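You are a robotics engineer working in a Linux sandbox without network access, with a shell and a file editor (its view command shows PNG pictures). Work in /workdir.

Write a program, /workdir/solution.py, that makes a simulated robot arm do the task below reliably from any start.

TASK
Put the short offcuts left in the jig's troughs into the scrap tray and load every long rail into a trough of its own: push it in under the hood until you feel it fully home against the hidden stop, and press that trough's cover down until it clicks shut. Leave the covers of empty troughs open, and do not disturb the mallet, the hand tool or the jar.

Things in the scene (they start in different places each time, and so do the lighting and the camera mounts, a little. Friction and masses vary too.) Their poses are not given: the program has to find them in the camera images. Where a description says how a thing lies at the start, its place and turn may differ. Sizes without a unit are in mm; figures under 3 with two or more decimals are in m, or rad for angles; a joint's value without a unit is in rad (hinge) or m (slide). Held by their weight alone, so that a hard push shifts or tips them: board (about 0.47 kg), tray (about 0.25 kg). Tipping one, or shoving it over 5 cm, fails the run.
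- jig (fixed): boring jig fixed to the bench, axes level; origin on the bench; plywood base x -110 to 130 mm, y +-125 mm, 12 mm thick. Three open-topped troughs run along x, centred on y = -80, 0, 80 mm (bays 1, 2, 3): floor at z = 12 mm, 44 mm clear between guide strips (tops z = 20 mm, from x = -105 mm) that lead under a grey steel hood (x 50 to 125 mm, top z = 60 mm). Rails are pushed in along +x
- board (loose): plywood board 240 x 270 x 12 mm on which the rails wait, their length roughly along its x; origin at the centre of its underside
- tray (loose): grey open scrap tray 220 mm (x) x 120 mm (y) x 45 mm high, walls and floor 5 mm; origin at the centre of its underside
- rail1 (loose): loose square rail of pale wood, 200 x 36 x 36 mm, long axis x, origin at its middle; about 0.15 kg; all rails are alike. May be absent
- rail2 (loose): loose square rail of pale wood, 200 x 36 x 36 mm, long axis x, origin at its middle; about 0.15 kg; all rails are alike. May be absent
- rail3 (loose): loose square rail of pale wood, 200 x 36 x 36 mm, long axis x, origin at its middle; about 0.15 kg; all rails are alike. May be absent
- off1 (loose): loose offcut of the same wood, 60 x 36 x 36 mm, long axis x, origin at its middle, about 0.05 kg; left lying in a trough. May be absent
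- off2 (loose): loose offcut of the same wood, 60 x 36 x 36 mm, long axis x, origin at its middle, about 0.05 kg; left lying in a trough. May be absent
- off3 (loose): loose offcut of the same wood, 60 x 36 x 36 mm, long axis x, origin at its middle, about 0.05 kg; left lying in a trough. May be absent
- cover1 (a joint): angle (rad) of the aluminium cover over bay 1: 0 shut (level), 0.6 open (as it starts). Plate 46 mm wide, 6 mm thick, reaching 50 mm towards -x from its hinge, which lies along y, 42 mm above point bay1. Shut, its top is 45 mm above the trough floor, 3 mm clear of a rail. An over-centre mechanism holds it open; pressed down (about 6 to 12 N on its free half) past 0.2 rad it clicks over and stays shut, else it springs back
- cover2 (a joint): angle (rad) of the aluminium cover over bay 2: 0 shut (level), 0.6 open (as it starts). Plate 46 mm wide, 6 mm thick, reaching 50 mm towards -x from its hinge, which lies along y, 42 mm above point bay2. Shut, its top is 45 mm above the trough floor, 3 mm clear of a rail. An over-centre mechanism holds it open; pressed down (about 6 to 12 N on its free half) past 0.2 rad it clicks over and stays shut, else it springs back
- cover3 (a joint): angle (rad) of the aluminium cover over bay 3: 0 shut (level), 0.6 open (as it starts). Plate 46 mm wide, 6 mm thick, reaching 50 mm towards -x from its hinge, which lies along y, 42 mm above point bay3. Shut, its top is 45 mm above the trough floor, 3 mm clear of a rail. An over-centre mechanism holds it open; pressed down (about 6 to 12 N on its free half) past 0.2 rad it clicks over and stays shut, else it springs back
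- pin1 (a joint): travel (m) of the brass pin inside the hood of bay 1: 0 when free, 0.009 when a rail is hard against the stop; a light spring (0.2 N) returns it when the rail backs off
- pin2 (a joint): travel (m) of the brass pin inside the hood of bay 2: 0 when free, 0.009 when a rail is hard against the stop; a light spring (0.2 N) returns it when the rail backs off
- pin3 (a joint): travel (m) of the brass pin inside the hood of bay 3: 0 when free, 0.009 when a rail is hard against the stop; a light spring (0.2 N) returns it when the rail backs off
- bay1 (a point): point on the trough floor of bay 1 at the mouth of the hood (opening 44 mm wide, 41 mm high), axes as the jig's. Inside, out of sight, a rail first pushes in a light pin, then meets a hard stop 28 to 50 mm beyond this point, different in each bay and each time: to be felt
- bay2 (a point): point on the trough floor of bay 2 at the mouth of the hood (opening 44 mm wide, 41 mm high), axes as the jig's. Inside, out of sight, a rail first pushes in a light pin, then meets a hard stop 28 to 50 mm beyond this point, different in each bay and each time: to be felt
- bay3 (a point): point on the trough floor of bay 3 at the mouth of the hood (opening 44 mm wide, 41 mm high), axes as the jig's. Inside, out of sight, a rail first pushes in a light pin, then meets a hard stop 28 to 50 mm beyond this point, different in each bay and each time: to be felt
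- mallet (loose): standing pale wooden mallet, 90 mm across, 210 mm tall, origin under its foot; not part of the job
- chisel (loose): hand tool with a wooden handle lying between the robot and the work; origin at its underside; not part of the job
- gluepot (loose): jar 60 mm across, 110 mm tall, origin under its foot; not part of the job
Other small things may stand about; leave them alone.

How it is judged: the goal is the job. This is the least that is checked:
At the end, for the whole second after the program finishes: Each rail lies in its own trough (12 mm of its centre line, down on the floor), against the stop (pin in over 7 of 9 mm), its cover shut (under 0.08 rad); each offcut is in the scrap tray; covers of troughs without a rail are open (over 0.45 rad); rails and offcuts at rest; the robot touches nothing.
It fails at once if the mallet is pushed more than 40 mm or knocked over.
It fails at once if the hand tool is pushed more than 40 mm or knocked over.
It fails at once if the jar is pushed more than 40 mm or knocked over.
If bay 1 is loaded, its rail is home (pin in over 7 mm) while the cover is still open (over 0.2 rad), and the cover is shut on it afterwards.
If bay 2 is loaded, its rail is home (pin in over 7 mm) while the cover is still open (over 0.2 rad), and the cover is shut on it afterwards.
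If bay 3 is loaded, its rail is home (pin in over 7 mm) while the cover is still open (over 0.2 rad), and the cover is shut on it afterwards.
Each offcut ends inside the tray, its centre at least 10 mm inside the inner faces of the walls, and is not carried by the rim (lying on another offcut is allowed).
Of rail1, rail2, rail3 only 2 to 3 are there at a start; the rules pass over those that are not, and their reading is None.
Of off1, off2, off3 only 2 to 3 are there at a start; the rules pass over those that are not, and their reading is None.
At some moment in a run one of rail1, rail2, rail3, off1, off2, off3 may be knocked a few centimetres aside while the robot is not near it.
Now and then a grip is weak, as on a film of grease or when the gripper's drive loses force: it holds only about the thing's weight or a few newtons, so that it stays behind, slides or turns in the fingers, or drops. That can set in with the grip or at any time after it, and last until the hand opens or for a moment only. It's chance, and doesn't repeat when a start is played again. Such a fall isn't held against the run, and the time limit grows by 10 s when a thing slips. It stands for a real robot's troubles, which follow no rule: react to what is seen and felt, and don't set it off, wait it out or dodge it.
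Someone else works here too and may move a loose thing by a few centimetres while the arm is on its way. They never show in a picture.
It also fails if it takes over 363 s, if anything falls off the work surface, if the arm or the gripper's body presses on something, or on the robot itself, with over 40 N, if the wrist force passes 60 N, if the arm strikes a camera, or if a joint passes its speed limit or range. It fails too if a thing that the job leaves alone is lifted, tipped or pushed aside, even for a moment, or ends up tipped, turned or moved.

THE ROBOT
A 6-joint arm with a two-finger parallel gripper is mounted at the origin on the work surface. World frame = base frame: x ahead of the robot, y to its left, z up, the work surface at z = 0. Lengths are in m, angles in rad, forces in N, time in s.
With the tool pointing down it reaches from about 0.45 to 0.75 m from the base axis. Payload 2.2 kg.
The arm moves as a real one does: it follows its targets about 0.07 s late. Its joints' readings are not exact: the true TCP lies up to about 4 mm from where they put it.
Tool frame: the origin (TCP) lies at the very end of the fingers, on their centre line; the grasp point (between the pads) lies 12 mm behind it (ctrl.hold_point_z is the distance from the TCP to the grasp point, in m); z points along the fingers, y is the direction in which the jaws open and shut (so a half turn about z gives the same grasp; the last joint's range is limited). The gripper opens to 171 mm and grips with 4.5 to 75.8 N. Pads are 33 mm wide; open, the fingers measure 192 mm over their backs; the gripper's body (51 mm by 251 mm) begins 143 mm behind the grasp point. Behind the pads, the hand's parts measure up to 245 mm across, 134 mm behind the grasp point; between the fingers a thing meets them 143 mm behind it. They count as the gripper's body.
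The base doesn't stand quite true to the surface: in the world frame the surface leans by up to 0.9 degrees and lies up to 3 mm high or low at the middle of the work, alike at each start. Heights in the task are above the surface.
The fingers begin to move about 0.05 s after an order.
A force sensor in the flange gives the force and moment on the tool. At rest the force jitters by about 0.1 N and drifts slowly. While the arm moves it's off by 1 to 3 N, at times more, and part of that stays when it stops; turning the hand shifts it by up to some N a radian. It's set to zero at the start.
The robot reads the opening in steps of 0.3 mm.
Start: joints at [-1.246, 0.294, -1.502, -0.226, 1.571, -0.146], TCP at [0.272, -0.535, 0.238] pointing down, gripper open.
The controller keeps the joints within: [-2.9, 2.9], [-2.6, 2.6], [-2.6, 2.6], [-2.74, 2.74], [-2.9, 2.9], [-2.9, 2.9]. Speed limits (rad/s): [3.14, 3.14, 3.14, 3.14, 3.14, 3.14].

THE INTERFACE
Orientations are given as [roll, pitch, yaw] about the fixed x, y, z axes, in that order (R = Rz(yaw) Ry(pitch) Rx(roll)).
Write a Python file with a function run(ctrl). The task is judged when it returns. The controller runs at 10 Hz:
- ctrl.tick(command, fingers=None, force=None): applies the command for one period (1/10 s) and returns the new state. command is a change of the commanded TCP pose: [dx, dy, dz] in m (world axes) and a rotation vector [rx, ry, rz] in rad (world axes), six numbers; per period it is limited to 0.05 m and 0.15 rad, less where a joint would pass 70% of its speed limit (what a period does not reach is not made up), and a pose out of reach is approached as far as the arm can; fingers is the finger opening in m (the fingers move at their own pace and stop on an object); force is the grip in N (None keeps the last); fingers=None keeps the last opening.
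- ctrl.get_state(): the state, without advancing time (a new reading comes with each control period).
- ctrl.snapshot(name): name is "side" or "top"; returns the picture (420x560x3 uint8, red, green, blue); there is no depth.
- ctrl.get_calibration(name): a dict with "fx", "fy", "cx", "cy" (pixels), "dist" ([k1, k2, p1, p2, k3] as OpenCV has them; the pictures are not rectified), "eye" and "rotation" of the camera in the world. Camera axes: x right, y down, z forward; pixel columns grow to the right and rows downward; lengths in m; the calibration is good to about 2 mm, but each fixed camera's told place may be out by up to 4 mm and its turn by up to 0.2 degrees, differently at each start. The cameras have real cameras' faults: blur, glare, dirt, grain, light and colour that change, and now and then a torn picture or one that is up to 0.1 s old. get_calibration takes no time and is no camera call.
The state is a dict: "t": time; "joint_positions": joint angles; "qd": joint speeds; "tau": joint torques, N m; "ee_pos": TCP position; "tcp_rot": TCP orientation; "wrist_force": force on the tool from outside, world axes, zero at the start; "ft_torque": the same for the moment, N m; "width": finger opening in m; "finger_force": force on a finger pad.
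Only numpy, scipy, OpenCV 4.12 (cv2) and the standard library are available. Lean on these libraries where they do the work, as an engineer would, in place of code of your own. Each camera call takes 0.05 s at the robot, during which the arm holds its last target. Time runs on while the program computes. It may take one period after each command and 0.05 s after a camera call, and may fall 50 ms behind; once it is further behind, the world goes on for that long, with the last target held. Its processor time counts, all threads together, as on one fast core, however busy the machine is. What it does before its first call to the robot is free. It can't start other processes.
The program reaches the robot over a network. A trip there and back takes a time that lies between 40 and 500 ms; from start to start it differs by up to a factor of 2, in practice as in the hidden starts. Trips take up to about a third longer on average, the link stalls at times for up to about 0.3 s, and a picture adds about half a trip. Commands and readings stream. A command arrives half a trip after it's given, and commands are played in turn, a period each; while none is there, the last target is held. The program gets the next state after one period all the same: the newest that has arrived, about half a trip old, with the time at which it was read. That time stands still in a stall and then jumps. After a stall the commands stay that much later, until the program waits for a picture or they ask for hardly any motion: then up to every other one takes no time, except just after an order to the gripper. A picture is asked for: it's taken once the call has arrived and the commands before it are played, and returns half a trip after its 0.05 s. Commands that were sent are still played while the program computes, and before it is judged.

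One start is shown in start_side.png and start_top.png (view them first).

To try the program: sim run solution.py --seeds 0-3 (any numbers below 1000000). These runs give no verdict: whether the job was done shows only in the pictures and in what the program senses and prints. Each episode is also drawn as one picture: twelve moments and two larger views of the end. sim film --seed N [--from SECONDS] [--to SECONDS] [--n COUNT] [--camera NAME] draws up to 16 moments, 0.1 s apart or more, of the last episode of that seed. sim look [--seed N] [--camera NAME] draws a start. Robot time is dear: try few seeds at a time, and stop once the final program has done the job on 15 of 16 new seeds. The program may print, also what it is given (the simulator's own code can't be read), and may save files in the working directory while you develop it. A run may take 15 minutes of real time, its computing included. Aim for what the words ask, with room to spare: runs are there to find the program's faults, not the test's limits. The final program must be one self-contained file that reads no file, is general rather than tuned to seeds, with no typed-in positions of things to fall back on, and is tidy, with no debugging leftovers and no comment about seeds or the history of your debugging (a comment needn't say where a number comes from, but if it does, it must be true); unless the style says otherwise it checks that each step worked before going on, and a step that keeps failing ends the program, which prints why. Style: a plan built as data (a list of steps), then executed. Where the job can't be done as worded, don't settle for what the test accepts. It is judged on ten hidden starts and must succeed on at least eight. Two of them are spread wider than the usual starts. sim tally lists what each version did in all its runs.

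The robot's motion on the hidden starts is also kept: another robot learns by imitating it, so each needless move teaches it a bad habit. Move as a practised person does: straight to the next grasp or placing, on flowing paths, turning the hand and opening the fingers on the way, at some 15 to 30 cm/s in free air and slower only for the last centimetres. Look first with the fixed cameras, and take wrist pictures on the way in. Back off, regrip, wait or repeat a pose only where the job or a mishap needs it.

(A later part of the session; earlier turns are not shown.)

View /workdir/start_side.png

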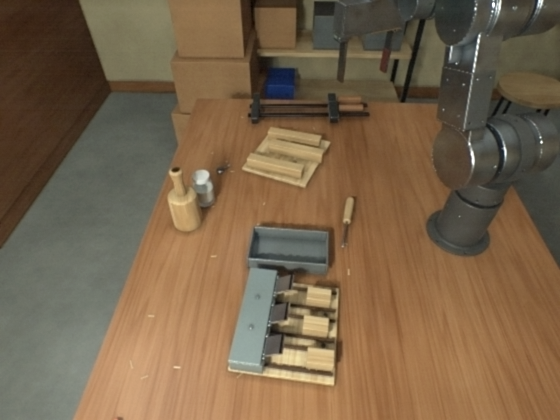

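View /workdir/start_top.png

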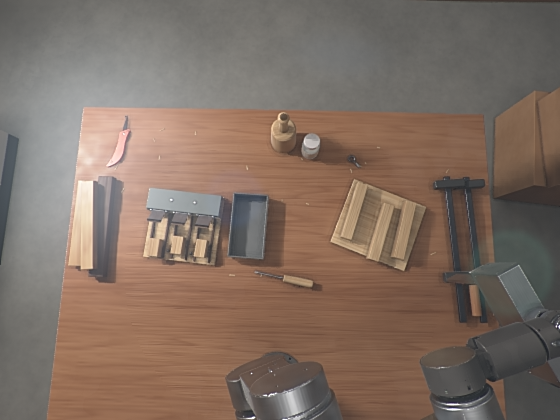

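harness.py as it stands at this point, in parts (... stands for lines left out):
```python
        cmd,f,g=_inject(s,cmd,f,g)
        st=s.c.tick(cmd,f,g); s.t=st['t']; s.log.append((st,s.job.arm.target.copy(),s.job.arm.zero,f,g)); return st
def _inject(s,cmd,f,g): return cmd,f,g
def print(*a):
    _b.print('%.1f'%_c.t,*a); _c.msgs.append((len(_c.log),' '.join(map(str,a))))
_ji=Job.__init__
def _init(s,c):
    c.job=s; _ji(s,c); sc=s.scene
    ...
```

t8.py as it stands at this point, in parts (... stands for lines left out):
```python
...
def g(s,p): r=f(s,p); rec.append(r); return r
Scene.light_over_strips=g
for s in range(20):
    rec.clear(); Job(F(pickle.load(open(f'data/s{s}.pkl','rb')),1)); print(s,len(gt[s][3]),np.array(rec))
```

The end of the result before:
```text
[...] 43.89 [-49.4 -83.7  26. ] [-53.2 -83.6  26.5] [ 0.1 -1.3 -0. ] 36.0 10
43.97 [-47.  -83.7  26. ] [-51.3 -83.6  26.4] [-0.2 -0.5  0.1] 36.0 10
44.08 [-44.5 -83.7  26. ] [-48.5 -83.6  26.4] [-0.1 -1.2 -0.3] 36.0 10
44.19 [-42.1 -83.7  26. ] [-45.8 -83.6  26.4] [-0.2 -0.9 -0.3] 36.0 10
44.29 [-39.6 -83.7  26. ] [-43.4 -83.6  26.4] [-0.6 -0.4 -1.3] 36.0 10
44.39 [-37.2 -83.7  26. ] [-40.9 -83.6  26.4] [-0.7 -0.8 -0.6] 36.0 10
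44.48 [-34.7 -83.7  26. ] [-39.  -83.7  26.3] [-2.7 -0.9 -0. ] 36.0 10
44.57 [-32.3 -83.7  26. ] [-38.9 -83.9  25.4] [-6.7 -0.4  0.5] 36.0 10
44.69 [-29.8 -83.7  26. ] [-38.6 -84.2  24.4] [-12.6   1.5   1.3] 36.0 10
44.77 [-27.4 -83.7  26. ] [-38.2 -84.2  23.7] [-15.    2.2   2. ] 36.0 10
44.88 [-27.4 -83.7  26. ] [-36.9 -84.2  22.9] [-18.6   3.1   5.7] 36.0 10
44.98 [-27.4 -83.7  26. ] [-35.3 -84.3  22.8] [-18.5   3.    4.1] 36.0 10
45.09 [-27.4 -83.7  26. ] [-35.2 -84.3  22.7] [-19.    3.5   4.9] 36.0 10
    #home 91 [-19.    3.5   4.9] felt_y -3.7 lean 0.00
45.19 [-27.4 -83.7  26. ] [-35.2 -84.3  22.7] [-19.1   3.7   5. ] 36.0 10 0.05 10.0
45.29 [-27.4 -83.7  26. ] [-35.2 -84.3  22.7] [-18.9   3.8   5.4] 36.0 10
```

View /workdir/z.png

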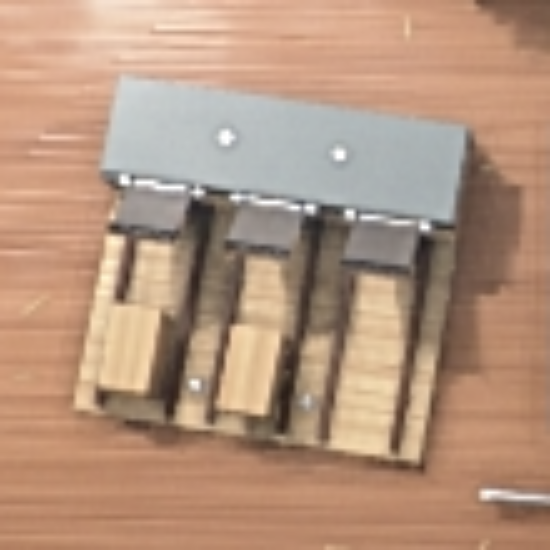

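```bash
cd /workdir; sim film --seed 1 --from 42.5 --to 43.2 --n 8 --camera top; sim film --seed 0 --from 22.4 --to 23.8 --n 8; python3 - <<'E'
from off import *
d=pickle.load(open('data/s13.pkl','rb')); j=Job(F(d,1)); print([(local(frame(j.scene.jig.pose),p.pose[:3])*1e3,p.pose[3]-j.scene.jig.pose[3]) for p in j.scene.pieces[:2]])
E
python3 lg.py 0 21 23.3; ls pics
```

```text
picture: /workdir/pics/part_0_1.png
picture: /workdir/pics/part_1_0.png
[(array([-70.63, -82.55,  30.  ]), np.float64(-0.008333333333333331)), (array([-57.13,  84.86,  30.  ]), np.float64(0.008333333333333331))]
[(0, 'top'), (0, 'side'), (0, 'top'), (0, 'side'), (5.7, 'side'), (9.3, 'side'), (12.9, 'side'), (16.8, 'side'), (20.6, 'side'), (24.4, 'top'), (24.4, 'side'), (24.4, 'top'), (24.4, 'side')]
21.03 [-62.2  57.9 130. ] [-61.7  57.9 131. ] [-0.3  1.2  0.7] 71.9 0
21.13 [-63.9  60.4 128.9] [-61.5  57.6 130.7] [0.4 0.3 0.7] 71.9 0
21.23 [-68.7  67.4 124.4] [-62.9  59.5 129.7] [ 1.1 -0.4  1.1] 71.9 0
21.33 [-74.9  76.5 112.8] [-66.9  66.4 126.5] [0.8 1.2 1.5] 71.9 0
21.43 [-78.7  82.2  91.9] [-70.6  75.1 119.7] [0.7 0.5 3. ] 71.9 0
21.54 [-79.1  82.7  71.8] [-76.2  83.8 100.3] [-1.3  2.   3.3] 71.9 0
21.64 [-79.1  82.7  58.2] [-80.2  83.8  75.7] [-0.3  2.7 -0.2] 71.9 0
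21.74 [-79.1  82.7  48.6] [-81.2  82.8  58.6] [-0.   1.2 -0.2] 71.9 0
21.82 [-79.1  82.7  39. ] [-80.5  83.4  50.5] [0.9 0.6 0.4] 71.9 0
21.93 [-79.1  82.7  30.2] [-79.2  84.2  43.1] [0.2 1.6 2.7] 71.9 0
22.03 [-79.1  82.7  27. ] [-79.   83.7  33.4] [-0.4  1.1  1.7] 71.9 0 0.018 10.0
22.12 [-79.1  82.7  27. ] [-80.3  82.4  26.9] [ 0.  -0.1 -1. ] 71.9 0
22.15 [-79.1  82.7  27. ] [-80.3  82.4  26. ] [-0.3  0.7 -0.8] 71.9 0
22.15 [-79.1  82.7  27. ] [-80.3  82.4  26. ] [-0.3  0.7 -0.8] 71.9 0
22.43 [-79.1  82.7  27. ] [-78.8  83.2  27.8] [0.2 1.3 1.1] 41.5 0
22.52 [-79.1  82.7  27. ] [-78.5  82.8  27.7] [-0.6  0.7  1.1] 36.0 10
22.64 [-79.1  82.7  27. ] [-78.6  82.8  27.7] [-0.6 -0.3  1.3] 36.0 10 0.018 30.0
22.73 [-79.1  82.7  30.2] [-78.6  82.8  27.7] [-0.2 -0.2  0.6] 36.0 10
22.82 [-79.1  82.7  39.9] [-79.1  82.4  27.9] [ 0.1  1.5 -1. ] 36.0 30
22.93 [-79.1  82.7  56. ] [-80.5  81.3  32.4] [-1.3  1.2 -1.9] 36.0 13
23.03 [-78.9  82.4  78.5] [-80.2  81.6  45.4] [-1.2  0.6 -1.1] 36.0 4
23.12 [-75.6  77.3 104.4] [-79.6  81.7  63.2] [-0.6  1.   0.1] 24.9 0
  attempt 1: it slipped out of the fingers
23.23 [-66.3  63.  124.5] [-78.8  81.1  87.8] [-2.6  2.5 -0. ] 19.0 0
film_21_0.png
film_22_0.png
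film_24_0.png
film_24_1.png
look_1.png
part_0_1.png
part_1_0.png
```

View /workdir/pics/part_0_1.png

View /workdir/pics/part_1_0.png

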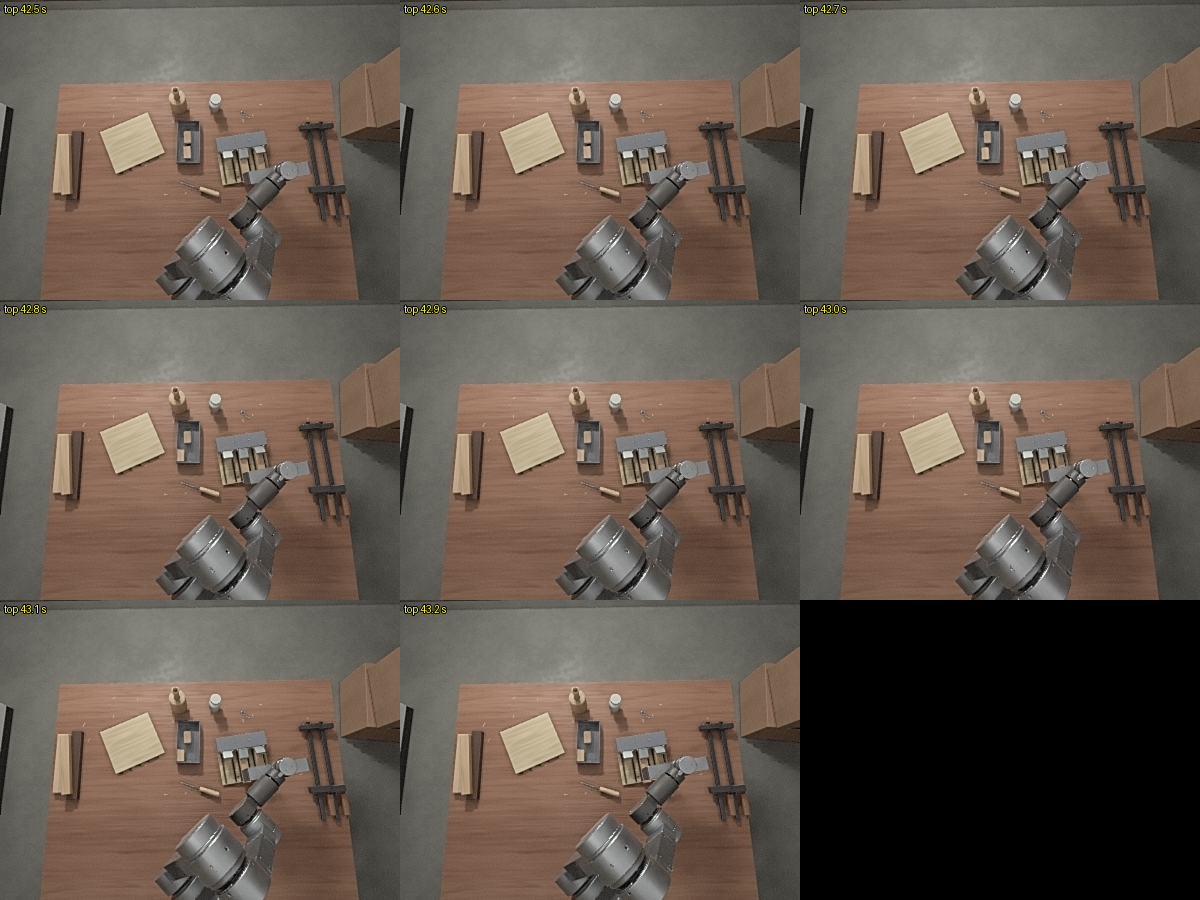

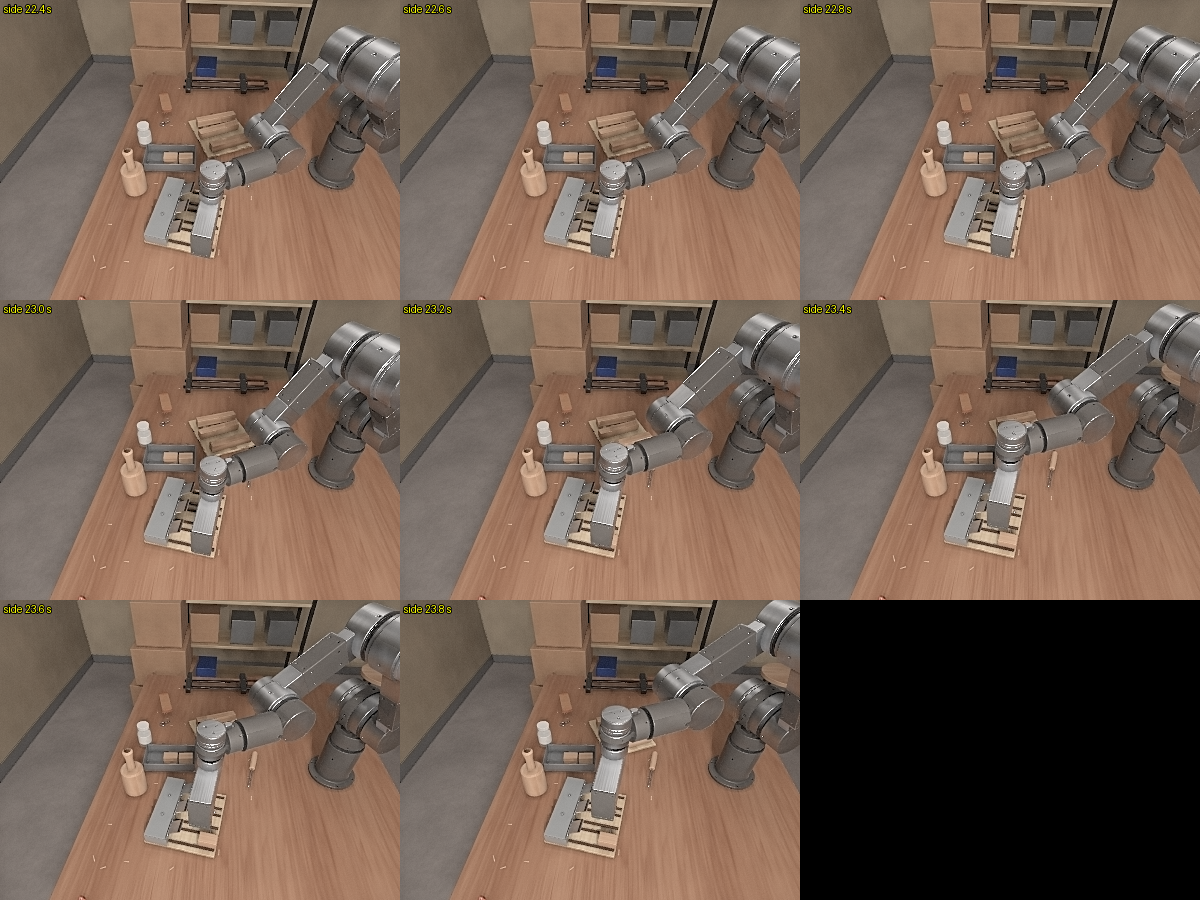

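```bash
cd /workdir; python3 - <<'E'
s=open('solution.py').read()
def rep(a,b):
    global s
    assert s.count(a)==1,(s.count(a),a); s=s.replace(a,b)
def between(a,b,new):
    global s
    i=s.index(a); j=s.index(b,i); s=s[:i]+new+s[j:]
rep('''                store.append((camera, points, along, np.float32(weights) * seen, seen))''','''                if len(points):
                    store.append((camera, points, along, np.float32(weights) * seen, seen))''')
between('''    path = np.vstack(path)
''','    speeding_up','''    path = np.vstack(path)
    distinct = np.r_[True, np.abs(np.diff(path, axis=0)).max(1) > 1e-8]
    if distinct.sum() < 3:
        return
    path, owners = path[distinct], np.array(owners)[distinct]
    chords = np.diff(path, axis=0) * scale
    steps = np.linalg.norm(chords, axis=1)
    curvature = 2 * np.linalg.norm(np.diff(chords / steps[:, None], axis=0), axis=1) / (steps[1:] + steps[:-1])
    limit = np.minimum([legs[i].speed ** 2 for i in owners[1:-1]], 2 * ACCELERATION / (curvature + 1e-9))
    limit, gain = np.r_[0, limit, 0], 2 * ACCELERATION * np.r_[0, np.cumsum(steps)]
''')
rep('''    clarity: dict = None ''','''    bay: int = None             # the trough that a rail lies in
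    clarity: dict = None ''')
between('    def confirm(self','    def review(','''    def rival(self, thing, cameras):
        """A thing's score where it is thought to be, and the best score of any other place nearby."""
        shape, solids = thing.shape, self.solids(without=[thing])
        poses = grid(thing.pose, 0.05, 0.05, 7 * MM, spread(0.4, 8 * MM / shape.radius))
        if thing in self.pieces:
            poses = resting(shape, poses, solids)
        nearby = thing.pose + grid(pose(), 3 * MM, 3 * MM, MM, spread(0.02, 0.02))
        here = Matcher(cameras, shape, thing.pose, solids)(nearby).max()
        best = search(cameras, shape, poses, solids, tries=2)
        return (max(here, best.score), -np.inf) if apart(shape, best.pose, thing.pose) < 7 * MM else (here, best.score)

    def confirm(self, thing, neighbours):
        """Check, with one picture if that will do, that a thing and its neighbours have not been moved."""
        views = self.views(thing, self.arm.target, self.arm.state["width"])
        used = []
        for camera in sorted(self.cameras, key=lambda c: -views[c] ** 3 * thing.clarity[c]):
            self.photograph([camera])
            camera.discount([fixture for fixture in self.fixtures if fixture is not thing])
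            used.append(camera)
            here, elsewhere = self.rival(thing, used)
            expected = np.mean([thing.clarity[c] * views[c] for c in used])
            if here < 0.92 * elsewhere or here < (0.45 if len(used) == 1 else 0.3) * expected:
                moved = [thing]
            else:
                moved = [other for other in neighbours if np.diff(self.rival(other, used))[0] > 0.07]
            if not moved:
                return
        raise Mishap(f"{moved[0].name} is not where it was")

''')
between('''        unplaced = sorted(''','    def steadiness','''        unplaced = sorted(self.pieces, key=lambda piece: (piece is dropped, -self.steadiness(piece)))
        for piece in unplaced[:-1] if self.arm.holding else list(unplaced):
            self.find_again(piece, self.solids(without=unplaced), dropped_at if piece is dropped else None)
            unplaced.remove(piece)

''')
rep('''        piece.pose = match.pose
        self.note_clarity(piece, solids)
''','''        stayed = refine(self.cameras, shape, piece.pose, solids)
        if dropped_at is None and stayed.score > match.score - 0.04:
            match = stayed
        if piece.done and apart(shape, match.pose, piece.pose) < 8 * MM:
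            return
        piece.pose = match.pose
        self.note_clarity(piece, solids)
        if shape is RAIL:
            piece.done, piece.bay = False, self.trough_of(piece)
        else:
            corners = local(frame(self.tray.pose), piece.boxes[0].points())
            piece.done = bool(np.all(np.abs(corners[:, :2]) < (110 * MM, 60 * MM)))

    def trough_of(self, piece):
        """The bay on whose floor a piece lies, if any."""
        x, y, z, yaw, _, _ = compose(inverse(self.jig.pose), pose(*piece.pose[:4]))
        bay = int(np.abs(np.subtract(BAY_Y, y)).argmin())
        if -0.1 < x < 0.05 and abs(y - BAY_Y[bay]) < 7 * MM and z < FLOOR + SIDE / 2 + 3 * MM and abs(np.sin(yaw)) < 0.15:
            return bay
        return None

    def set_cover(self, bay, angle):
        self.covers[bay] = angle
        self.jig.shape = jig_shape(self.covers)

    def backed_out(self, rail):
        """How far behind the place where it was left a loaded rail is seen."""
        poses = grid(rail.pose, 0.06, 4 * MM, MM, [0])
        scores = Matcher(self.cameras, RAIL, rail.pose, self.solids(without=[rail]))(poses)
        return -local(frame(rail.pose), poses[scores.argmax(), :3])[0]
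''')
between('    def cover_is_shut','# ----------------------------------------------------------------------- job','''    def openness(self, bay):
        """How much better a cover matches the pictures open than shut."""
        arm, shifts = arm_boxes(self.arm.target, self.arm.state["width"]), grid(pose(), MM, MM, MM, [0])
        shut, lifted = (Matcher(self.cameras, COVER, p, arm)(p + shifts).max()
                        for p in (self.in_jig(cover_pose(bay, angle)) for angle in (0, COVER_OPEN)))
        return lifted - shut


''')
rep('''        self.loaded = set()
''','''        self.held = None        # the pose in the hand of the piece last picked up
''')
between('    def plan(self','    def in_bay','''    def plan(self):
        """The steps that are still to do."""
        scene = self.scene
        offcuts = sorted(scene.waiting(OFFCUT), key=lambda o: np.linalg.norm(o.pose[:2] - self.arm.target[:2]))
        rails = [piece for piece in scene.pieces if piece.shape is RAIL]
        steps = [Step(f"put {offcut.name} in the tray", self.scrap, offcut) for offcut in offcuts]

        for rail in rails:
            if rail.bay is not None and not rail.done:
                steps.append(Step(f"push {rail.name} home in bay {rail.bay + 1}", self.push_again, rail, rail.bay))
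            if rail.bay is not None and scene.covers[rail.bay]:
                steps.append(Step(f"shut cover {rail.bay + 1}", self.shut, bay=rail.bay))

        free = sorted(set(range(3)) - {rail.bay for rail in rails}, key=lambda bay: (
            self.rail_grip(bay)[4], np.linalg.norm(self.in_bay(bay, pose())[:2] - scene.board.pose[:2])))
        loose, taken = [rail for rail in rails if rail.bay is None], []
        openings = [Step(f"open cover {bay + 1}", self.reopen, bay=bay) for bay in free if not scene.covers[bay]]
        for bay in free[:len(loose)]:
            grasps = {rail: self.grasp(rail, self.rail_grip(bay), taken) for rail in loose if rail not in taken}
            distance = {rail: np.linalg.norm(rail.pose[:2] - scene.jig.pose[:2]) for rail in grasps}
            rail = max(grasps, key=lambda r: (distance[r] < 0.24, min(grasps[r].room, 12 * MM), -distance[r]))
            if grasps[rail].room < ROOM or (openings and distance[rail] < 0.24):
                if self.any_grasp(rail, taken).room < ROOM and self.nudge_path(rail, taken):
                    steps.append(Step(f"push an end of {rail.name} out", self.nudge, rail))
                steps.append(Step(f"lay {rail.name} in the clear", self.set_aside, rail, bay))
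            steps += openings + [Step(f"load {rail.name} into bay {bay + 1}", self.load, rail, bay),
                                 Step(f"shut cover {bay + 1}", self.shut, bay=bay)]
            openings, taken = [], taken + [rail]
        return steps + openings + [Step("look the work over", self.inspect)]

''')
between('    def grasp(self','    def mallet_gap','''    def grasp(self, piece, grip, gone=()):
        """The grasp with the hand at `grip` on a piece, opened so that it has most room on the way down."""
        hand = compose(self.upright(piece), grip)
        if not in_reach(hand) or self.mallet_gap(hand) < 10 * MM:
            return Grasp(-np.inf, hand, SIDE)
        tips = hand[2] - 16.5 * MM * abs(np.sin(hand[4]))
        others = [b for b in self.scene.solids(without=[piece, *gone])
                  if b.top > tips - 2 * MM and clearance(hand[None, :3], [b]) < 0.12]
        options = []
        for opening in np.arange(42, 73, 3) * MM:
            points = np.vstack([b.points((5, 3, 16)) for b in placed(finger_boxes(opening), hand)])
            options.append(Grasp(min(clearance(points, others), (opening - SIDE) / 2), hand, opening))
        return max(options, key=lambda grasp: grasp.room)

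    def any_grasp(self, piece, gone=()):
        """The grasp nearest to a piece's middle that is in reach and has room for the fingers."""
        centre = self.upright(piece)
        if abs(centre[4]) > np.pi / 4:
            top, length = pose(*centre[:2], centre[2] + piece.shape.length / 2, centre[3]), SIDE
        else:
            top, length = compose(centre, pose(z=SIDE / 2)), piece.shape.length
        options = []
        for depth, shift in itertools.product((21 * MM, 14 * MM), sorted(spread(length / 2, 10 * MM), key=abs)):
            spot = compose(top, pose(shift, z=-depth))
            hands = [pose(*spot[:4], lean) + pose(z=16.5 * MM * abs(np.sin(lean - top[4])))
                     for lean in sorted(spread(0.44, 0.04), key=lambda lean: abs(lean - top[4]))]
            hand = next(filter(in_reach, hands), hands[0])
            options.append(self.grasp(piece, compose(inverse(centre), hand), gone))
            if options[-1].room > ROOM + 2 * MM:
                break
        return max(options, key=lambda grasp: grasp.room)

    def nudge_path(self, rail, gone=()):
        """Where shut fingertips start and end to push a rail lengthwise, or None if there is no room."""
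        centre, scene = self.upright(rail), self.scene
        others = [b for b in scene.solids(without=[rail, *gone]) + scene.mallet.boxes if b.top > centre[2] - 8 * MM]
        paths = []
        for way in (1, -1):
            start, end = (compose(centre, pose(way * x * MM, z=-5 * MM)) for x in (-128, -76.5))
            after = Thing(rail.name, RAIL, compose(centre, pose(way * 40 * MM)))
            tips = np.vstack([b.points((3, 2, 16)) for p in (start, end) for b in placed(finger_boxes(0), p)])
            if (in_reach(start) and in_reach(end) and self.mallet_gap(start) > 10 * MM and clearance(tips, others) > 4 * MM
                    and clearance(after.boxes[0].points((21, 3, 3)), others) > -5 * MM):
                paths.append((self.any_grasp(after, [rail, *gone]).room, start, end, after.pose))
        return max(paths, key=lambda path: path[0])[1:] if paths else None

    def clear_place(self, rail, bay):
        """The nearest place on the board from which a rail can be gripped for loading."""
        scene = self.scene
        others = [b for b in scene.solids(without=[rail]) + scene.mallet.boxes if b.top > FLOOR + 2 * MM]
        places = grid(at_height(scene.board.pose, FLOOR + SIDE / 2), 0.03, 0.12, 0.015, spread(0.3, 0.15))
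        for place in places[np.argsort(apart(RAIL, places, rail.pose))]:
            there = Thing(rail.name, RAIL, place)
            if clearance(there.boxes[0].points((11, 2, 3)), others) > 12 * MM and all(
                    self.grasp(there, grip, [rail]).room > ROOM + 2 * MM for grip in (inverse(self.held), self.rail_grip(bay))):
                return self.upright(there)
        raise Mishap("there is no clear place on the board")

''')
rep('''        parts = placed([HAND_BODY''','''        if np.linalg.norm(hand[:2] - self.scene.mallet.pose[:2]) > 0.25:
            return np.inf
        parts = placed([HAND_BODY''')
rep('''            close = [p for p in curve if np.linalg.norm(p[:2] - self.scene.mallet.pose[:2]) < 0.25]
            if all(np.hypot(*p[:2]) > nearest for p in curve) and all(self.mallet_gap(p, load) > 0.03 for p in close):''','''            if all(np.hypot(*p[:2]) > nearest and self.mallet_gap(p, load) > 0.025 for p in curve):''')
rep('''    def points(self, counts=(2, 2, 2)):
        """A lattice through the box; by default its corners."""
        unit = np.array(list(itertools.product(*[np.linspace(-1, 1, n) for n in counts])))
''','''    @property
    def top(self):
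        return self.frame[2, 3] + np.abs(self.frame[2, :3]) @ self.half

    def points(self, counts=(2, 2, 2)):
        """A lattice through the box; by default its corners."""
        unit = 2 * np.indices(counts).reshape(3, -1).T / np.subtract(counts, 1) - 1
''')
rep('''    for corners in sorted((b.points() for b in boxes), key=lambda c: c[:, 2].max()):
        outline = cv2.convexHull(np.round((corners[:, :2] - origin) / cell).astype(np.int32))
        cv2.fillConvexPoly(heights, outline, float(corners[:, 2].max()))
''','''    for solid in sorted(boxes, key=lambda b: b.top):
        outline = cv2.convexHull(np.round((solid.points()[:, :2] - origin) / cell).astype(np.int32))
        cv2.fillConvexPoly(heights, outline, float(solid.top))
''')
rep("poses = resting(shape, poses, solids)\n        nearby","poses = self.settled(shape, poses, solids)\n        nearby")
rep("poses = resting(shape, poses, solids)\n        if shape is","poses = self.settled(shape, poses, solids)\n        if shape is")
rep('''    def rival(self''','''    def settled(self, shape, poses, solids):
        """The poses as a piece would lie: on top of things, or in a trough under its cover."""
        x, y, _ = local(frame(self.jig.pose), poses[:, :3]).T
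        in_trough = ((np.abs(y[:, None] - BAY_Y).min(1) < 5 * MM) & (np.abs(x + 0.04) < 0.07)
                     & (np.abs(np.sin(poses[:, 3] - self.jig.pose[3])) < 4 * MM / shape.radius))
        on_floor = poses[in_trough] * pose(1, 1, 0, 1) + pose(z=FLOOR + SIDE / 2)
        free = [clearance(p[None, :3], solids) > 0 for p in on_floor]
        return np.vstack([resting(shape, poses, solids), on_floor[free]])

    def rival(self''')
rep("ATTEMPTS = 5","ROOM = 6 * MM                                   # wanted on both sides of a finger on its way down\nATTEMPTS = 5")
between('    def tray_place','    def route','''    def tray_place(self):
        """The hand's pose that has the offcut it holds just over a free place in the tray."""
        scene, load = self.scene, placed(OFFCUT.boxes, self.held)
        scrapped = scene.scrapped()
        usual = (-67, 0, 67) if len(scrapped + scene.waiting(OFFCUT)) > 2 else (-55, 25)
        spots = [(x, 0, 5 * MM) for x in usual] + [(x, y, 5 * MM) for y in (0, -12, 12) for x in range(-66, 67, 11)]
        spots += [(-33, 0, max(b.top for b in boxes_of(scrapped)))] if scrapped else []
        parts = np.vstack([b.points((5, 3, 16)) for b in load + finger_boxes(SIDE + 10 * MM)])
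        for x, y, floor in spots:
            for lean in sorted(spread(0.45, 0.05), key=abs):
                hand = compose(scene.tray.pose, pose(pitch=self.arm.target[4] + lean))
                corners = placed(load, hand)[0].points()
                hand[:2] += transform(frame(scene.tray.pose), [x * MM, y * MM, 0])[:2] - corners.mean(0)[:2]
                hand[2] += floor + 3 * MM - corners[:, 2].min()
                if in_reach(hand) and self.mallet_gap(hand) > 15 * MM:
                    if clearance(transform(frame(hand), parts), boxes_of(scrapped) + scene.tray.boxes[1:]) > 2 * MM:
                        return hand
                    break
        raise Mishap("there is no safe way into the tray")

''')
rep('''    def in_jig(self''','''    def scrapped(self):
        return [piece for piece in self.pieces if piece.shape is OFFCUT and piece.done]

    def in_jig(self''')
rep("if grasp.room < 2 * MM or not in_reach(grasp.hand):","if grasp.room < 2 * MM:")
rep('''        lookout = max(lookouts, key=lambda p: min(max(scene.views(piece, p, grasp.opening).values()), 0.8))
''','''        lookout = max(lookouts, key=lambda p: in_reach(p) * min(max(scene.views(piece, p, grasp.opening).values()), 0.8))
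''')
rep("        scene.confirm(piece)\n","        scene.confirm(piece, [other for other in scene.waiting(piece.shape) if other is not piece])\n")
rep("top = piece.boxes[0].points()[:, 2].max()","top = grasp.hand[2] + 22 * MM")
rep("if grasp.room < 5 * MM:","if grasp.room < ROOM:")
rep('''        arm.close()

    def centre_on''','''        arm.close()
        self.held = compose(inverse(arm.target), self.upright(piece))
        self.centre_on(piece)

    def centre_on''')
between('    def centre_on','    def regrip','''    def centre_on(self, piece):
        """If closing has jammed the piece against something, give way; in a trough, learn from it."""
        arm, bay = self.arm, self.scene.trough_of(piece)
        for _ in range(3):
            excess, sideways = arm.state["width"] - SIDE, arm.force[1]
            if abs(sideways) < 4:
                return
            shift = np.sign(sideways) * (np.clip(excess / 2, 0, 5 * MM) + 3 * MM)
            arm.move(Leg(compose(arm.target, pose(y=shift)), FEEL))
            arm.settle()
            if bay is not None:
                hand_y = local(frame(self.scene.jig.pose), arm.target[:3])[1]
                self.felt_y = hand_y - BAY_Y[bay] + np.sign(sideways) * MM

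    def scrap(self, step):
        arm, scene, offcut = self.arm, self.scene, step.piece
        if not arm.holding:
            self.pick(offcut, self.any_grasp(offcut))
        place = self.tray_place()
        arm.move(*self.route(place, TRAVEL_Z + place[2] - 0.02, placed(OFFCUT.boxes, self.held)))
        offcut.pose = compose(arm.target, self.held)
        scene.confirm(scene.tray, scene.scrapped())
        arm.tare()
        blocked = arm.move(Leg(place + pose(z=0.05)), Leg(place, NEAR), until=lambda: arm.force[2] > 10)
        if blocked and arm.hand[2] > place[2] + 0.02:
            raise Mishap("it came down on something in the tray")
        offcut.pose, offcut.done = compose(place - pose(z=3 * MM), self.held), True
        arm.release(SIDE + 14 * MM)

    def nudge(self, step):
        arm, rail = self.arm, step.piece
        path = self.nudge_path(rail)
        if path is None:
            raise Mishap(f"the fingers can't get at {rail.name}")
        start, end, rail.pose = path
        arm.move(*self.route(start, TRAVEL_Z, opening=0.0), Leg(start + pose(z=0.04)), Leg(start, NEAR, 5 * MM))
        arm.tare()
        if arm.move(Leg(end, NEAR / 2), until=lambda: abs(arm.force[0]) > 8):
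            raise Mishap(f"{rail.name} does not slide")

    def set_aside(self, step):
        arm, rail = self.arm, step.piece
        self.pick(rail, self.any_grasp(rail))
        place = self.clear_place(rail, step.bay)
        hand = compose(place + pose(z=2 * MM), inverse(self.held))
        height = 0.08 if np.linalg.norm(hand[:3] - arm.target[:3]) < 0.1 else RAIL_TRAVEL_Z
        arm.grip = 2 * FIRM_GRIP
        arm.move(*self.route(hand, height, placed(RAIL.boxes, self.held)), Leg(hand + pose(z=0.025), NEAR))
        arm.grip = LIGHT_GRIP
        arm.move(Leg(hand, NEAR))
        rail.pose = place
        arm.release(SIDE + 12 * MM)

    def load(self, step):
        arm, rail, bay = self.arm, step.piece, step.bay
        grip = self.rail_grip(bay)
        self.pick(rail, self.grasp(rail, grip))
        arm.grip = FIRM_GRIP
        arm.move(*self.route(self.holding_rail(bay, grip, -10 * MM, 0), RAIL_TRAVEL_Z, placed(RAIL.boxes, self.held)))
        droop, slide = self.scene.droop(rail, grip)
        arm.tare()
        self.lay_in(bay, grip - pose(slide), droop)
        self.leave_home(rail, bay, self.push_home(grip - pose(slide)))

    def push_again(self, step):
        """Grip a rail that already lies in a trough, well behind its middle, and push it home."""
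        rail, bay = step.piece, step.bay
        grip = self.rail_grip(bay)
        middle = local(frame(self.scene.jig.pose), rail.pose[:3])[0]
        grip[0] -= np.clip(middle + 50 * MM, 0, 20 * MM)
        self.pick(rail, self.grasp(rail, grip))
        self.leave_home(rail, bay, self.push_home(grip))

    def leave_home(self, rail, bay, front):
        rail.pose = self.in_bay(bay, pose(front - RAIL.length / 2, -self.felt_y, FLOOR + SIDE / 2))
        rail.bay, rail.done = bay, True
        self.arm.release(SIDE + 14 * MM)

''')
rep("def push_home(self, bay, grip)","def push_home(self, grip)")
between('''            if not self.scene.cover_is_shut''','def run(ctrl)','''            if self.scene.openness(bay) > 0:
                raise Mishap("the cover did not click shut")
        self.scene.set_cover(bay, 0.0)

    def reopen(self, step):
        """Lift, by its sides, a cover that something has knocked shut."""
        arm, bay = self.arm, step.bay
        arc = [self.in_bay(bay, pose(50 * MM - 42 * MM * np.cos(a), z=46 * MM + 42 * MM * np.sin(a))) for a in (0, 0.25, 0.5)]
        arm.move(*self.route(arc[0], TRAVEL_Z, opening=68 * MM), Leg(arc[0], NEAR))
        arm.close()
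        arm.holding, arm.grip = False, 1.5 * LIGHT_GRIP
        arm.move(*[Leg(p, FEEL) for p in arc[1:]])
        arm.settle()
        arm.opening = 60 * MM
        arm.wait(lambda: arm.state["width"] > 52 * MM, 1.0)
        arm.move(Leg(at_height(arm.target, TRAVEL_Z)))
        self.scene.photograph(self.scene.cameras)
        if self.scene.openness(bay) < 0:
            raise Mishap("the cover did not open")
        self.scene.set_cover(bay, COVER_OPEN)

    def inspect(self, _step):
        """Check that nothing has been overlooked, or knocked out of place since it was done."""
        scene = self.scene
        scene.photograph(scene.cameras)
        if scene.read_covers():
            raise Mishap("a cover is not as it was left")
        for camera in scene.cameras:
            camera.discount(scene.fixtures)
        for rail in scene.pieces:
            if rail.shape is RAIL and scene.backed_out(rail) > 6 * MM:
                rail.done = False
                raise Mishap(f"{rail.name} has backed out of its trough")
        scene.discover(RAIL)
        if scene.waiting(RAIL):
            raise Mishap("there is another rail on the board")

    # ---- execution

    def recover(self, step, mishap):
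        """Get the hand out of the cameras' way and find the loose things again."""
        arm, scene, dropped_at = self.arm, self.scene, mishap.dropped_at
        if arm.holding and step.piece.shape is RAIL:
            arm.release(SIDE + 14 * MM)
            dropped_at = arm.hand
        focus = scene.tray if arm.holding else step.piece or scene.jig
        spot = focus.pose if dropped_at is None else dropped_at
        area = Thing("area", BOARD, pose(*spot[:2], SIDE))
        start = at_height(arm.target, RAIL_TRAVEL_Z)
        options = [p for p in start + grid(pose(), 0.18, 0.24, 0.06, [0])
                   if in_reach(p) and 0.42 < np.hypot(*p[:2]) < 0.72 and p[0] > 0.25]
        aside = max(options, key=lambda p: sum(scene.views(area, p, SIDE).values()) - np.linalg.norm(p - start))
        arm.move(*self.route(aside, RAIL_TRAVEL_Z))
        if arm.holding:
            step.piece.pose = compose(arm.target, self.held)
        scene.review(step.piece, dropped_at)

    def execute(self):
        """Work through the plan; after a mishap, look again and plan what is left."""
        steps, failures = self.plan(), Counter()
        while steps:
            step = steps.pop(0)
            print(step.what)
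            try:
                step.action(step)
            except Mishap as mishap:
                failures[step.what] += 1
                if failures[step.what] == ATTEMPTS:
                    raise Mishap(f"could not {step.what} in {ATTEMPTS} attempts: {mishap}") from mishap
                print(f"  {mishap}: looking again")
                self.recover(step, mishap)
                steps = self.plan()


''')
rep('''        job = Job(ctrl)
        job.execute(job.plan())
''','''        Job(ctrl).execute()
''')
rep("from dataclasses","from collections import Counter\nfrom dataclasses")
rep('''        return lifted - shut
''','''        return lifted - shut

    def read_covers(self):
        """Take note of covers that clearly are not as thought; says whether there were any."""
        before = list(self.covers)
        for bay in range(3):
            openness = self.openness(bay)
            if abs(openness) > 0.12:
                self.set_cover(bay, COVER_OPEN if openness > 0 else 0.0)
        return self.covers != before
''')
rep('''            self.note_clarity(thing)
        for camera in self.cameras:
            camera.discount(self.fixtures)
        unplaced''','''            self.note_clarity(thing)
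        self.read_covers()
        for camera in self.cameras:
            camera.discount(self.fixtures)
        unplaced''')
open('solution.py','w').write(s)
h=open('harness.py').read().replace('a[1][4]','a[0][4]').replace('def run(ctrl):','''def _spy(name,fmt):
    f=getattr(Scene,name)
    def g(s,*a):
        r=f(s,*a); _notes.append(fmt(a,r)); return r
    setattr(Scene,name,g)
_notes=[]
_spy('rival',lambda a,r:'%s%s[%s] %.2f/%.2f'%(a[0].name[0],a[0].name[-1],''.join(c.name[0] for c in a[1]),r[0],max(r[1],0)))
_spy('openness',lambda a,r:'cov%d %.2f'%(a[0]+1,r))
_spy('backed_out',lambda a,r:'back %.0f'%(r*1e3))
_spy('light_over_strips',lambda a,r:'strip %.2f'%r)
def run(ctrl):''').replace("def print(*a):\n","def print(*a):\n    if _notes: _b.print('        ~',' '.join(_notes)); _notes.clear()\n")
open('harness.py','w').write(h)
E
cat > t8.py <<'E'
from off import *
gt=pickle.load(open('gt2.pkl','rb')); rec=[]
def g(self,offcut):
    J=frame(self.jig.pose)
    strips = transform(J, [(x, y + side * 26 * MM, 20 * MM) for y in BAY_Y for side in (-1, 1) for x in np.arange(-0.1, 0.02, 4 * MM)])
    core = placed([box((-24, 24), (-14, 14), (-14, 14))], offcut); o=[]
    for c in self.cameras:
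        free=~hidden(strips, c.eye, self.solids()); b = hidden(strips, c.eye, core) & free
        u, v = np.round(c.project(strips[b])).astype(int).T
        o+=[b.sum(),c.surface[v,u,3].mean() if b.any() else 0]
    rec.append(np.array(o)); return 1
Scene.light_over_strips=g
for s in (3,5,9,13,19):
    rec.clear(); Job(F(pickle.load(open(f'data/s{s}.pkl','rb')),1)); print(s,len(gt[s][3]),*rec)
E
python3 t8.py; ./go.sh 0,2,3,4
```

```text
3 2 [ 0.  0. 12.  1.] [ 0.  0. 11.  1.] [ 0.    0.   12.   -0.74]
5 2 [ 0.  0. 12.  1.] [ 0.    0.   12.    0.95] [ 0.    0.   12.   -0.25]
9 2 [ 0.  0. 13.  1.] [ 0.    0.   12.    0.95] [ 0.    0.   11.   -0.86]
13 2 [ 0.  0. 13.  1.] [ 0.  0. 12.  1.] [ 0.    0.   12.   -0.81]
19 2 [ 0.  0. 13.  1.] [ 0.    0.   12.    0.83] [ 0.    0.   11.   -1.13]
seed 0: stopped at 83.99 s: the force at the wrist passed 60 N (83.99 s, 3.41 s of it while the program computed)
  peaks (forces smoothed over 0.04 s; joint_speed as a share of its limit): {'wrist_N': 60.65, 'joint_speed': 0.48}; upsets: ['rail2 knocked at 61.6 s']
            ~ strip 0.87 strip 0.73 strip 0.91
    0.0 jig [ 0.568  0.272 -0.143] [0.36 0.37] | tray [ 0.682 -0.005  0.072] [0.47 0.36] | board [ 0.47  -0.205  0.442] [0.71 0.43] | mallet [ 0.797  0.153 -0.256] [] | offcut 1 [ 0.508  0.28  -0.126] [0.26 0.37] | offcut 2 [ 0.475  0.202 -0.185] [0.29 0.24] | offcut 3 [ 0.501  0.365 -0.151] [0.29 0.23] | rail 1 [ 0.499 -0.283  0.417] [0.25 0.33] | rail 2 [ 0.425 -0.119  0.485] [0.25 0.24] | rail 3 [ 0.481 -0.201  0.485] [0.24 0.2 ]
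    0.0 put offcut 2 in the tray
            ~ o2[s] 0.20/0.00 o1[s] 0.34/0.00 o3[s] 0.24/0.00 ty[s] 0.35/0.00
    11.1 put offcut 1 in the tray
            ~ o1[s] 0.25/0.00 o3[s] 0.22/0.00 ty[s] 0.38/0.00 o2[s] 0.34/0.00
    18.8 put offcut 3 in the tray
            ~ o3[s] 0.21/0.00 ty[s] 0.41/0.00 o1[s] 0.33/0.00 o2[s] 0.35/0.00
    27.8 load rail 2 into bay 1
            ~ r2[s] 0.25/0.00 r1[s] 0.15/0.17 r3[s] 0.24/0.00
    39.9     #home 82 [-14.2  -2.7  12.4] felt_y 0.0 lean 0.00
    40.3 shut cover 1
    43.0 load rail 3 into bay 2
            ~ r3[s] 0.21/0.00 r1[s] 0.25/0.00
    57.3     #home 100 [-14.6  -4.   12. ] felt_y 0.0 lean 0.00
    57.7 shut cover 2
    60.4 load rail 1 into bay 3
            ~ r1[s] 0.32/0.00
    70.8   the rail came down on a guide strip: moving over
    72.2   the rail came down on a guide strip: moving over
    73.2   the rail came down on a guide strip: moving over
    74.3   the rail came down on a guide strip: moving over
    75.7   the rail came down on a guide strip: moving over
    76.5   the rail does not go down into the trough: looking again
            ~ cov1 -0.32 cov2 -0.35 cov3 0.47
    78.2     #moved offcut 3 [ 0.749  0.     0.024  0.072 -0.05  -0.   ] [ 0.685 -0.001  0.023  0.072  0.     0.   ] [0.61 0.27]
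    78.2     #moved rail 1 [ 0.499 -0.283  0.03   0.417  0.     0.   ] [ 0.375  0.258  0.018 -1.623  0.     0.   ] [0.1  0.13]
    78.2     #moved rail 3 [ 0.568  0.272  0.03  -0.143  0.     0.   ] [ 0.512  0.286  0.03  -0.118  0.     0.   ] [0.12 0.14]
    78.2 push rail 3 home in bay 2
seed 2: ran (36.76 s, 4.52 s of it while the program computed)
  peaks (forces smoothed over 0.04 s; joint_speed as a share of its limit): {'wrist_N': 6.65, 'joint_speed': 0.36}; upsets: ['tray was moved 19 mm at 4.6 s']
            ~ strip 0.80 strip 0.96 strip -1.64
    0.0 jig [ 0.508  0.292 -0.126] [0.41 0.4 ] | tray [ 0.514  0.029 -0.014] [0.45 0.41] | board [ 0.551 -0.213 -0.173] [0.65 0.47] | mallet [0.757 0.032 0.172] [] | offcut 1 [ 0.441  0.378 -0.092] [0.37 0.34] | offcut 2 [ 0.432  0.223 -0.109] [0.26 0.15] | rail 1 [ 0.564 -0.302 -0.231] [0.31 0.38] | rail 2 [ 0.557 -0.214 -0.151] [0.19 0.18]
    0.0 put offcut 2 in the tray
            ~ o2[s] 0.11/0.14 o2[st] 0.07/0.09
    5.6   offcut 2 is not where it was: looking again
            ~ cov1 0.36 cov2 0.31 cov3 0.50
    7.8     #moved tray [ 0.514  0.029  0.    -0.014  0.     0.   ] [ 0.531  0.02   0.    -0.016  0.     0.   ] [0.44 0.4 ]
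    7.8 put offcut 1 in the tray
            ~ o1[s] 0.24/0.00 o2[s] 0.10/0.10 ty[s] 0.36/0.00
    16.6 put offcut 2 in the tray
            ~ o2[s] 0.11/0.16 o2[st] 0.07/0.09
    18.1   offcut 2 is not where it was: looking again
            ~ cov1 0.36 cov2 0.31 cov3 0.51
    20.2 put offcut 2 in the tray
            ~ o2[s] 0.09/0.14 o2[st] 0.06/0.10
    23.5   offcut 2 is not where it was: looking again
            ~ cov1 0.37 cov2 0.31 cov3 0.50
    25.5 put offcut 2 in the tray
            ~ o2[s] 0.10/0.15 o2[st] 0.06/0.10
    28.8   offcut 2 is not where it was: looking again
            ~ cov1 0.36 cov2 0.31 cov3 0.50
    30.9 put offcut 2 in the tray
            ~ o2[s] 0.09/0.15 o2[st] 0.06/0.10
    34.2 stopped: could not put offcut 2 in the tray in 5 attempts: offcut 2 is not where it was
seed 3: ran (86.17 s, 5.19 s of it while the program computed)
  peaks (forces smoothed over 0.04 s; joint_speed as a share of its limit): {'wrist_N': 27.61, 'joint_speed': 0.43}; upsets: ['tray was moved 25 mm at 5.6 s', 'off2 knocked at 35.6 s']
            ~ strip 1.00 strip 1.00 strip -0.68
    0.0 jig [ 0.535 -0.146  0.032] [0.5  0.33] | tray [ 0.516  0.08  -0.018] [0.52 0.39] | board [0.48  0.354 0.153] [0.61 0.58] | mallet [ 0.789  0.016 -0.139] [] | offcut 1 [ 0.462 -0.145  0.057] [0.46 0.29] | offcut 2 [ 0.456 -0.223  0.023] [0.29 0.39] | rail 1 [0.463 0.446 0.083] [0.33 0.28] | rail 2 [0.482 0.362 0.308] [0.35 0.24] | rail 3 [0.483 0.264 0.113] [0.39 0.17]
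    0.0 put offcut 2 in the tray
            ~ o2[s] 0.39/0.00 o1[s] 0.29/0.00 ty[s] 0.06/0.41 ty[st] 0.02/0.34
    7.8   tray is not where it was: looking again
            ~ cov1 0.23 cov2 0.22 cov3 0.26
    9.8     #moved tray [ 0.516  0.08   0.    -0.018  0.     0.   ] [ 0.503  0.101  0.    -0.014  0.     0.   ] [0.48 0.38]
    9.8 put offcut 2 in the tray
            ~ ty[s] 0.38/0.00
    14.5 put offcut 1 in the tray
            ~ o1[s] 0.29/0.33 o1[st] 0.15/0.17
    16.1   offcut 1 is not where it was: looking again
            ~ cov1 0.24 cov2 0.23 cov3 0.27
    17.9     #moved rail 3 [0.483 0.264 0.03  0.113 0.    0.   ] [0.483 0.269 0.03  0.12  0.012 0.229] [0.43 0.24]
    17.9 put offcut 1 in the tray
            ~ o1[s] 0.29/0.31 ty[s] 0.41/0.00 o2[s] 0.36/0.00
    26.1 load rail 3 into bay 3
            ~ r3[t] 0.22/0.00 r1[t] 0.07/0.08 r2[t] 0.03/0.09
    30.0   it slipped out of the fingers: looking again
            ~ cov1 0.22 cov2 0.23 cov3 0.26
    31.3 load rail 3 into bay 3
            ~ r3[t] 0.18/0.00 r1[t] 0.08/0.08 r2[t] 0.04/0.14 r3[ts] 0.19/0.00 r1[ts] 0.20/0.00 r2[ts] 0.14/0.00
    41.6   the rail came down on a guide strip: moving over
    42.9   the rail came down on a guide strip: moving over
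    44.1   the rail came down on a guide strip: moving over
    45.4   the rail came down on a guide strip: moving over
    50.3     #home 96 [-25.5   2.9  10.6] felt_y -4.0 lean 0.00
    50.6 shut cover 3
    53.2 load rail 2 into bay 2
            ~ r2[t] 0.10/0.00 r2[ts] 0.10/0.07 r1[ts] 0.17/0.00
    65.0     #home 96 [-20.2   2.    7.1] felt_y -4.0 lean 0.00
    65.3 shut cover 2
    68.0 load rail 1 into bay 1
            ~ r1[t] 0.15/0.00
    80.7     #home 90 [-17.9   4.9   4.3] felt_y -4.0 lean 0.00
    80.9 shut cover 1
    83.6 look the work over
            ~ cov1 -0.18 cov2 -0.27 cov3 -0.16 back 1 back -2 back 3
    83.6 done
seed 4: ran (112.17 s, 5.7 s of it while the program computed)
  peaks (forces smoothed over 0.04 s; joint_speed as a share of its limit): {'wrist_N': 51.26, 'joint_speed': 0.43}
            ~ strip 0.69 strip 0.79 strip -1.10
    0.0 jig [ 0.491  0.269 -0.122] [0.44 0.34] | tray [ 0.52  -0.033 -0.013] [0.55 0.38] | board [ 0.433 -0.288 -0.451] [0.66 0.42] | mallet [ 0.75   0.051 -0.083] [] | offcut 1 [ 0.457  0.355 -0.155] [0.37 0.16] | offcut 2 [ 0.421  0.282 -0.072] [0.36 0.14] | rail 1 [ 0.421 -0.369 -0.451] [0.38 0.23] | rail 2 [ 0.436 -0.284 -0.439] [0.39 0.15] | rail 3 [ 0.465 -0.208 -0.386] [0.28 0.14]
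    0.0 put offcut 2 in the tray
            ~ o2[s] 0.13/0.13 o1[s] 0.20/0.00 ty[s] 0.34/0.00
    11.2 put offcut 1 in the tray
            ~ o1[s] 0.17/0.00 ty[s] 0.36/0.00 o2[s] 0.29/0.00
    19.0 load rail 3 into bay 1
            ~ r3[s] 0.14/0.15 r1[s] 0.13/0.00 r2[s] 0.09/0.13
    31.9     #home 100 [-16.4  -2.7   9. ] felt_y 0.0 lean 0.00
    32.2 shut cover 1
    34.9 load rail 2 into bay 2
            ~ r2[s] 0.17/0.00 r1[s] 0.17/0.00
    49.8     #home 100 [-18.   -3.   11.4] felt_y 0.0 lean 0.00
    50.1 shut cover 2
    52.7 load rail 1 into bay 3
            ~ r1[s] 0.26/0.00
    63.2   the rail came down on a guide strip: moving over
    69.3     #home 97 [-28.4 -11.3  19.1] felt_y 2.0 lean 0.00
    69.5 shut cover 3
    72.3 look the work over
            ~ cov1 -0.05 cov2 -0.03 cov3 -0.06 back 3 back 9
    72.3   rail 2 has backed out of its trough: looking again
            ~ cov1 -0.14 cov2 -0.16 cov3 -0.18
    74.2 push rail 2 home in bay 2
            ~ r2[t] 0.14/0.00
    81.8     #home 100 [-16.2  -3.1   6.6] felt_y -1.0 lean 0.00
    82.1 look the work over
            ~ cov1 -0.08 cov2 -0.16 cov3 -0.14 back 2 back 8
    82.1   rail 2 has backed out of its trough: looking again
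            ~ cov1 -0.15 cov2 -0.18 cov3 -0.18
    84.2     #moved rail 1 [ 0.497  0.349  0.03  -0.122  0.     0.   ] [ 0.496  0.356  0.03  -0.027  0.     0.   ] [0.12 0.01]
    84.2 push rail 1 home in bay 3
            ~ r1[t] 0.20/0.00 r2[t] -0.07/0.00
    89.6     #home 96 [-15.6  -2.1   9.2] felt_y -1.0 lean 0.00
    89.9 push rail 2 home in bay 2
            ~ r2[t] 0.17/0.08
    94.2     #home 100 [-16.3  -4.1   9.3] felt_y -1.0 lean 0.00
    94.5 look the work over
            ~ cov1 -0.10 cov2 -0.15 cov3 -0.19 back 37
    94.5   rail 1 has backed out of its trough: looking again
            ~ cov1 -0.15 cov2 -0.18 cov3 -0.19
    96.3 push rail 1 home in bay 3
            ~ r1[t] 0.14/0.03
    101.8     #home 95 [-16.7  -2.8   8.4] felt_y -1.0 lean 0.00
    102.1 look the work over
            ~ cov1 -0.10 cov2 -0.11 cov3 -0.16 back 3 back 7
    102.1   rail 2 has backed out of its trough: looking again
            ~ cov1 -0.16 cov2 -0.18 cov3 -0.20
    104.0     #moved rail 2 [ 0.491  0.269  0.03  -0.122  0.     0.   ] [ 0.49   0.266  0.03  -0.164  0.     0.   ] [0.17 0.06]
    104.0 push rail 2 home in bay 2
            ~ r2[t] 0.10/0.00
    109.4     #home 100 [-14.4  -4.2  11.1] felt_y -1.0 lean 0.00
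    109.7 look the work over
            ~ cov1 -0.14 cov2 -0.13 cov3 -0.21 back 10
    109.7 stopped: could not look the work over in 5 attempts: rail 1 has backed out of its trough
seed 0 drawn, picture: /workdir/pics/film_28_0.png
seed 2 drawn, picture: /workdir/pics/film_28_2.png
seed 3 drawn, picture: /workdir/pics/film_28_3.png
seed 4 drawn, picture: /workdir/pics/film_28_4.png
4 run
```

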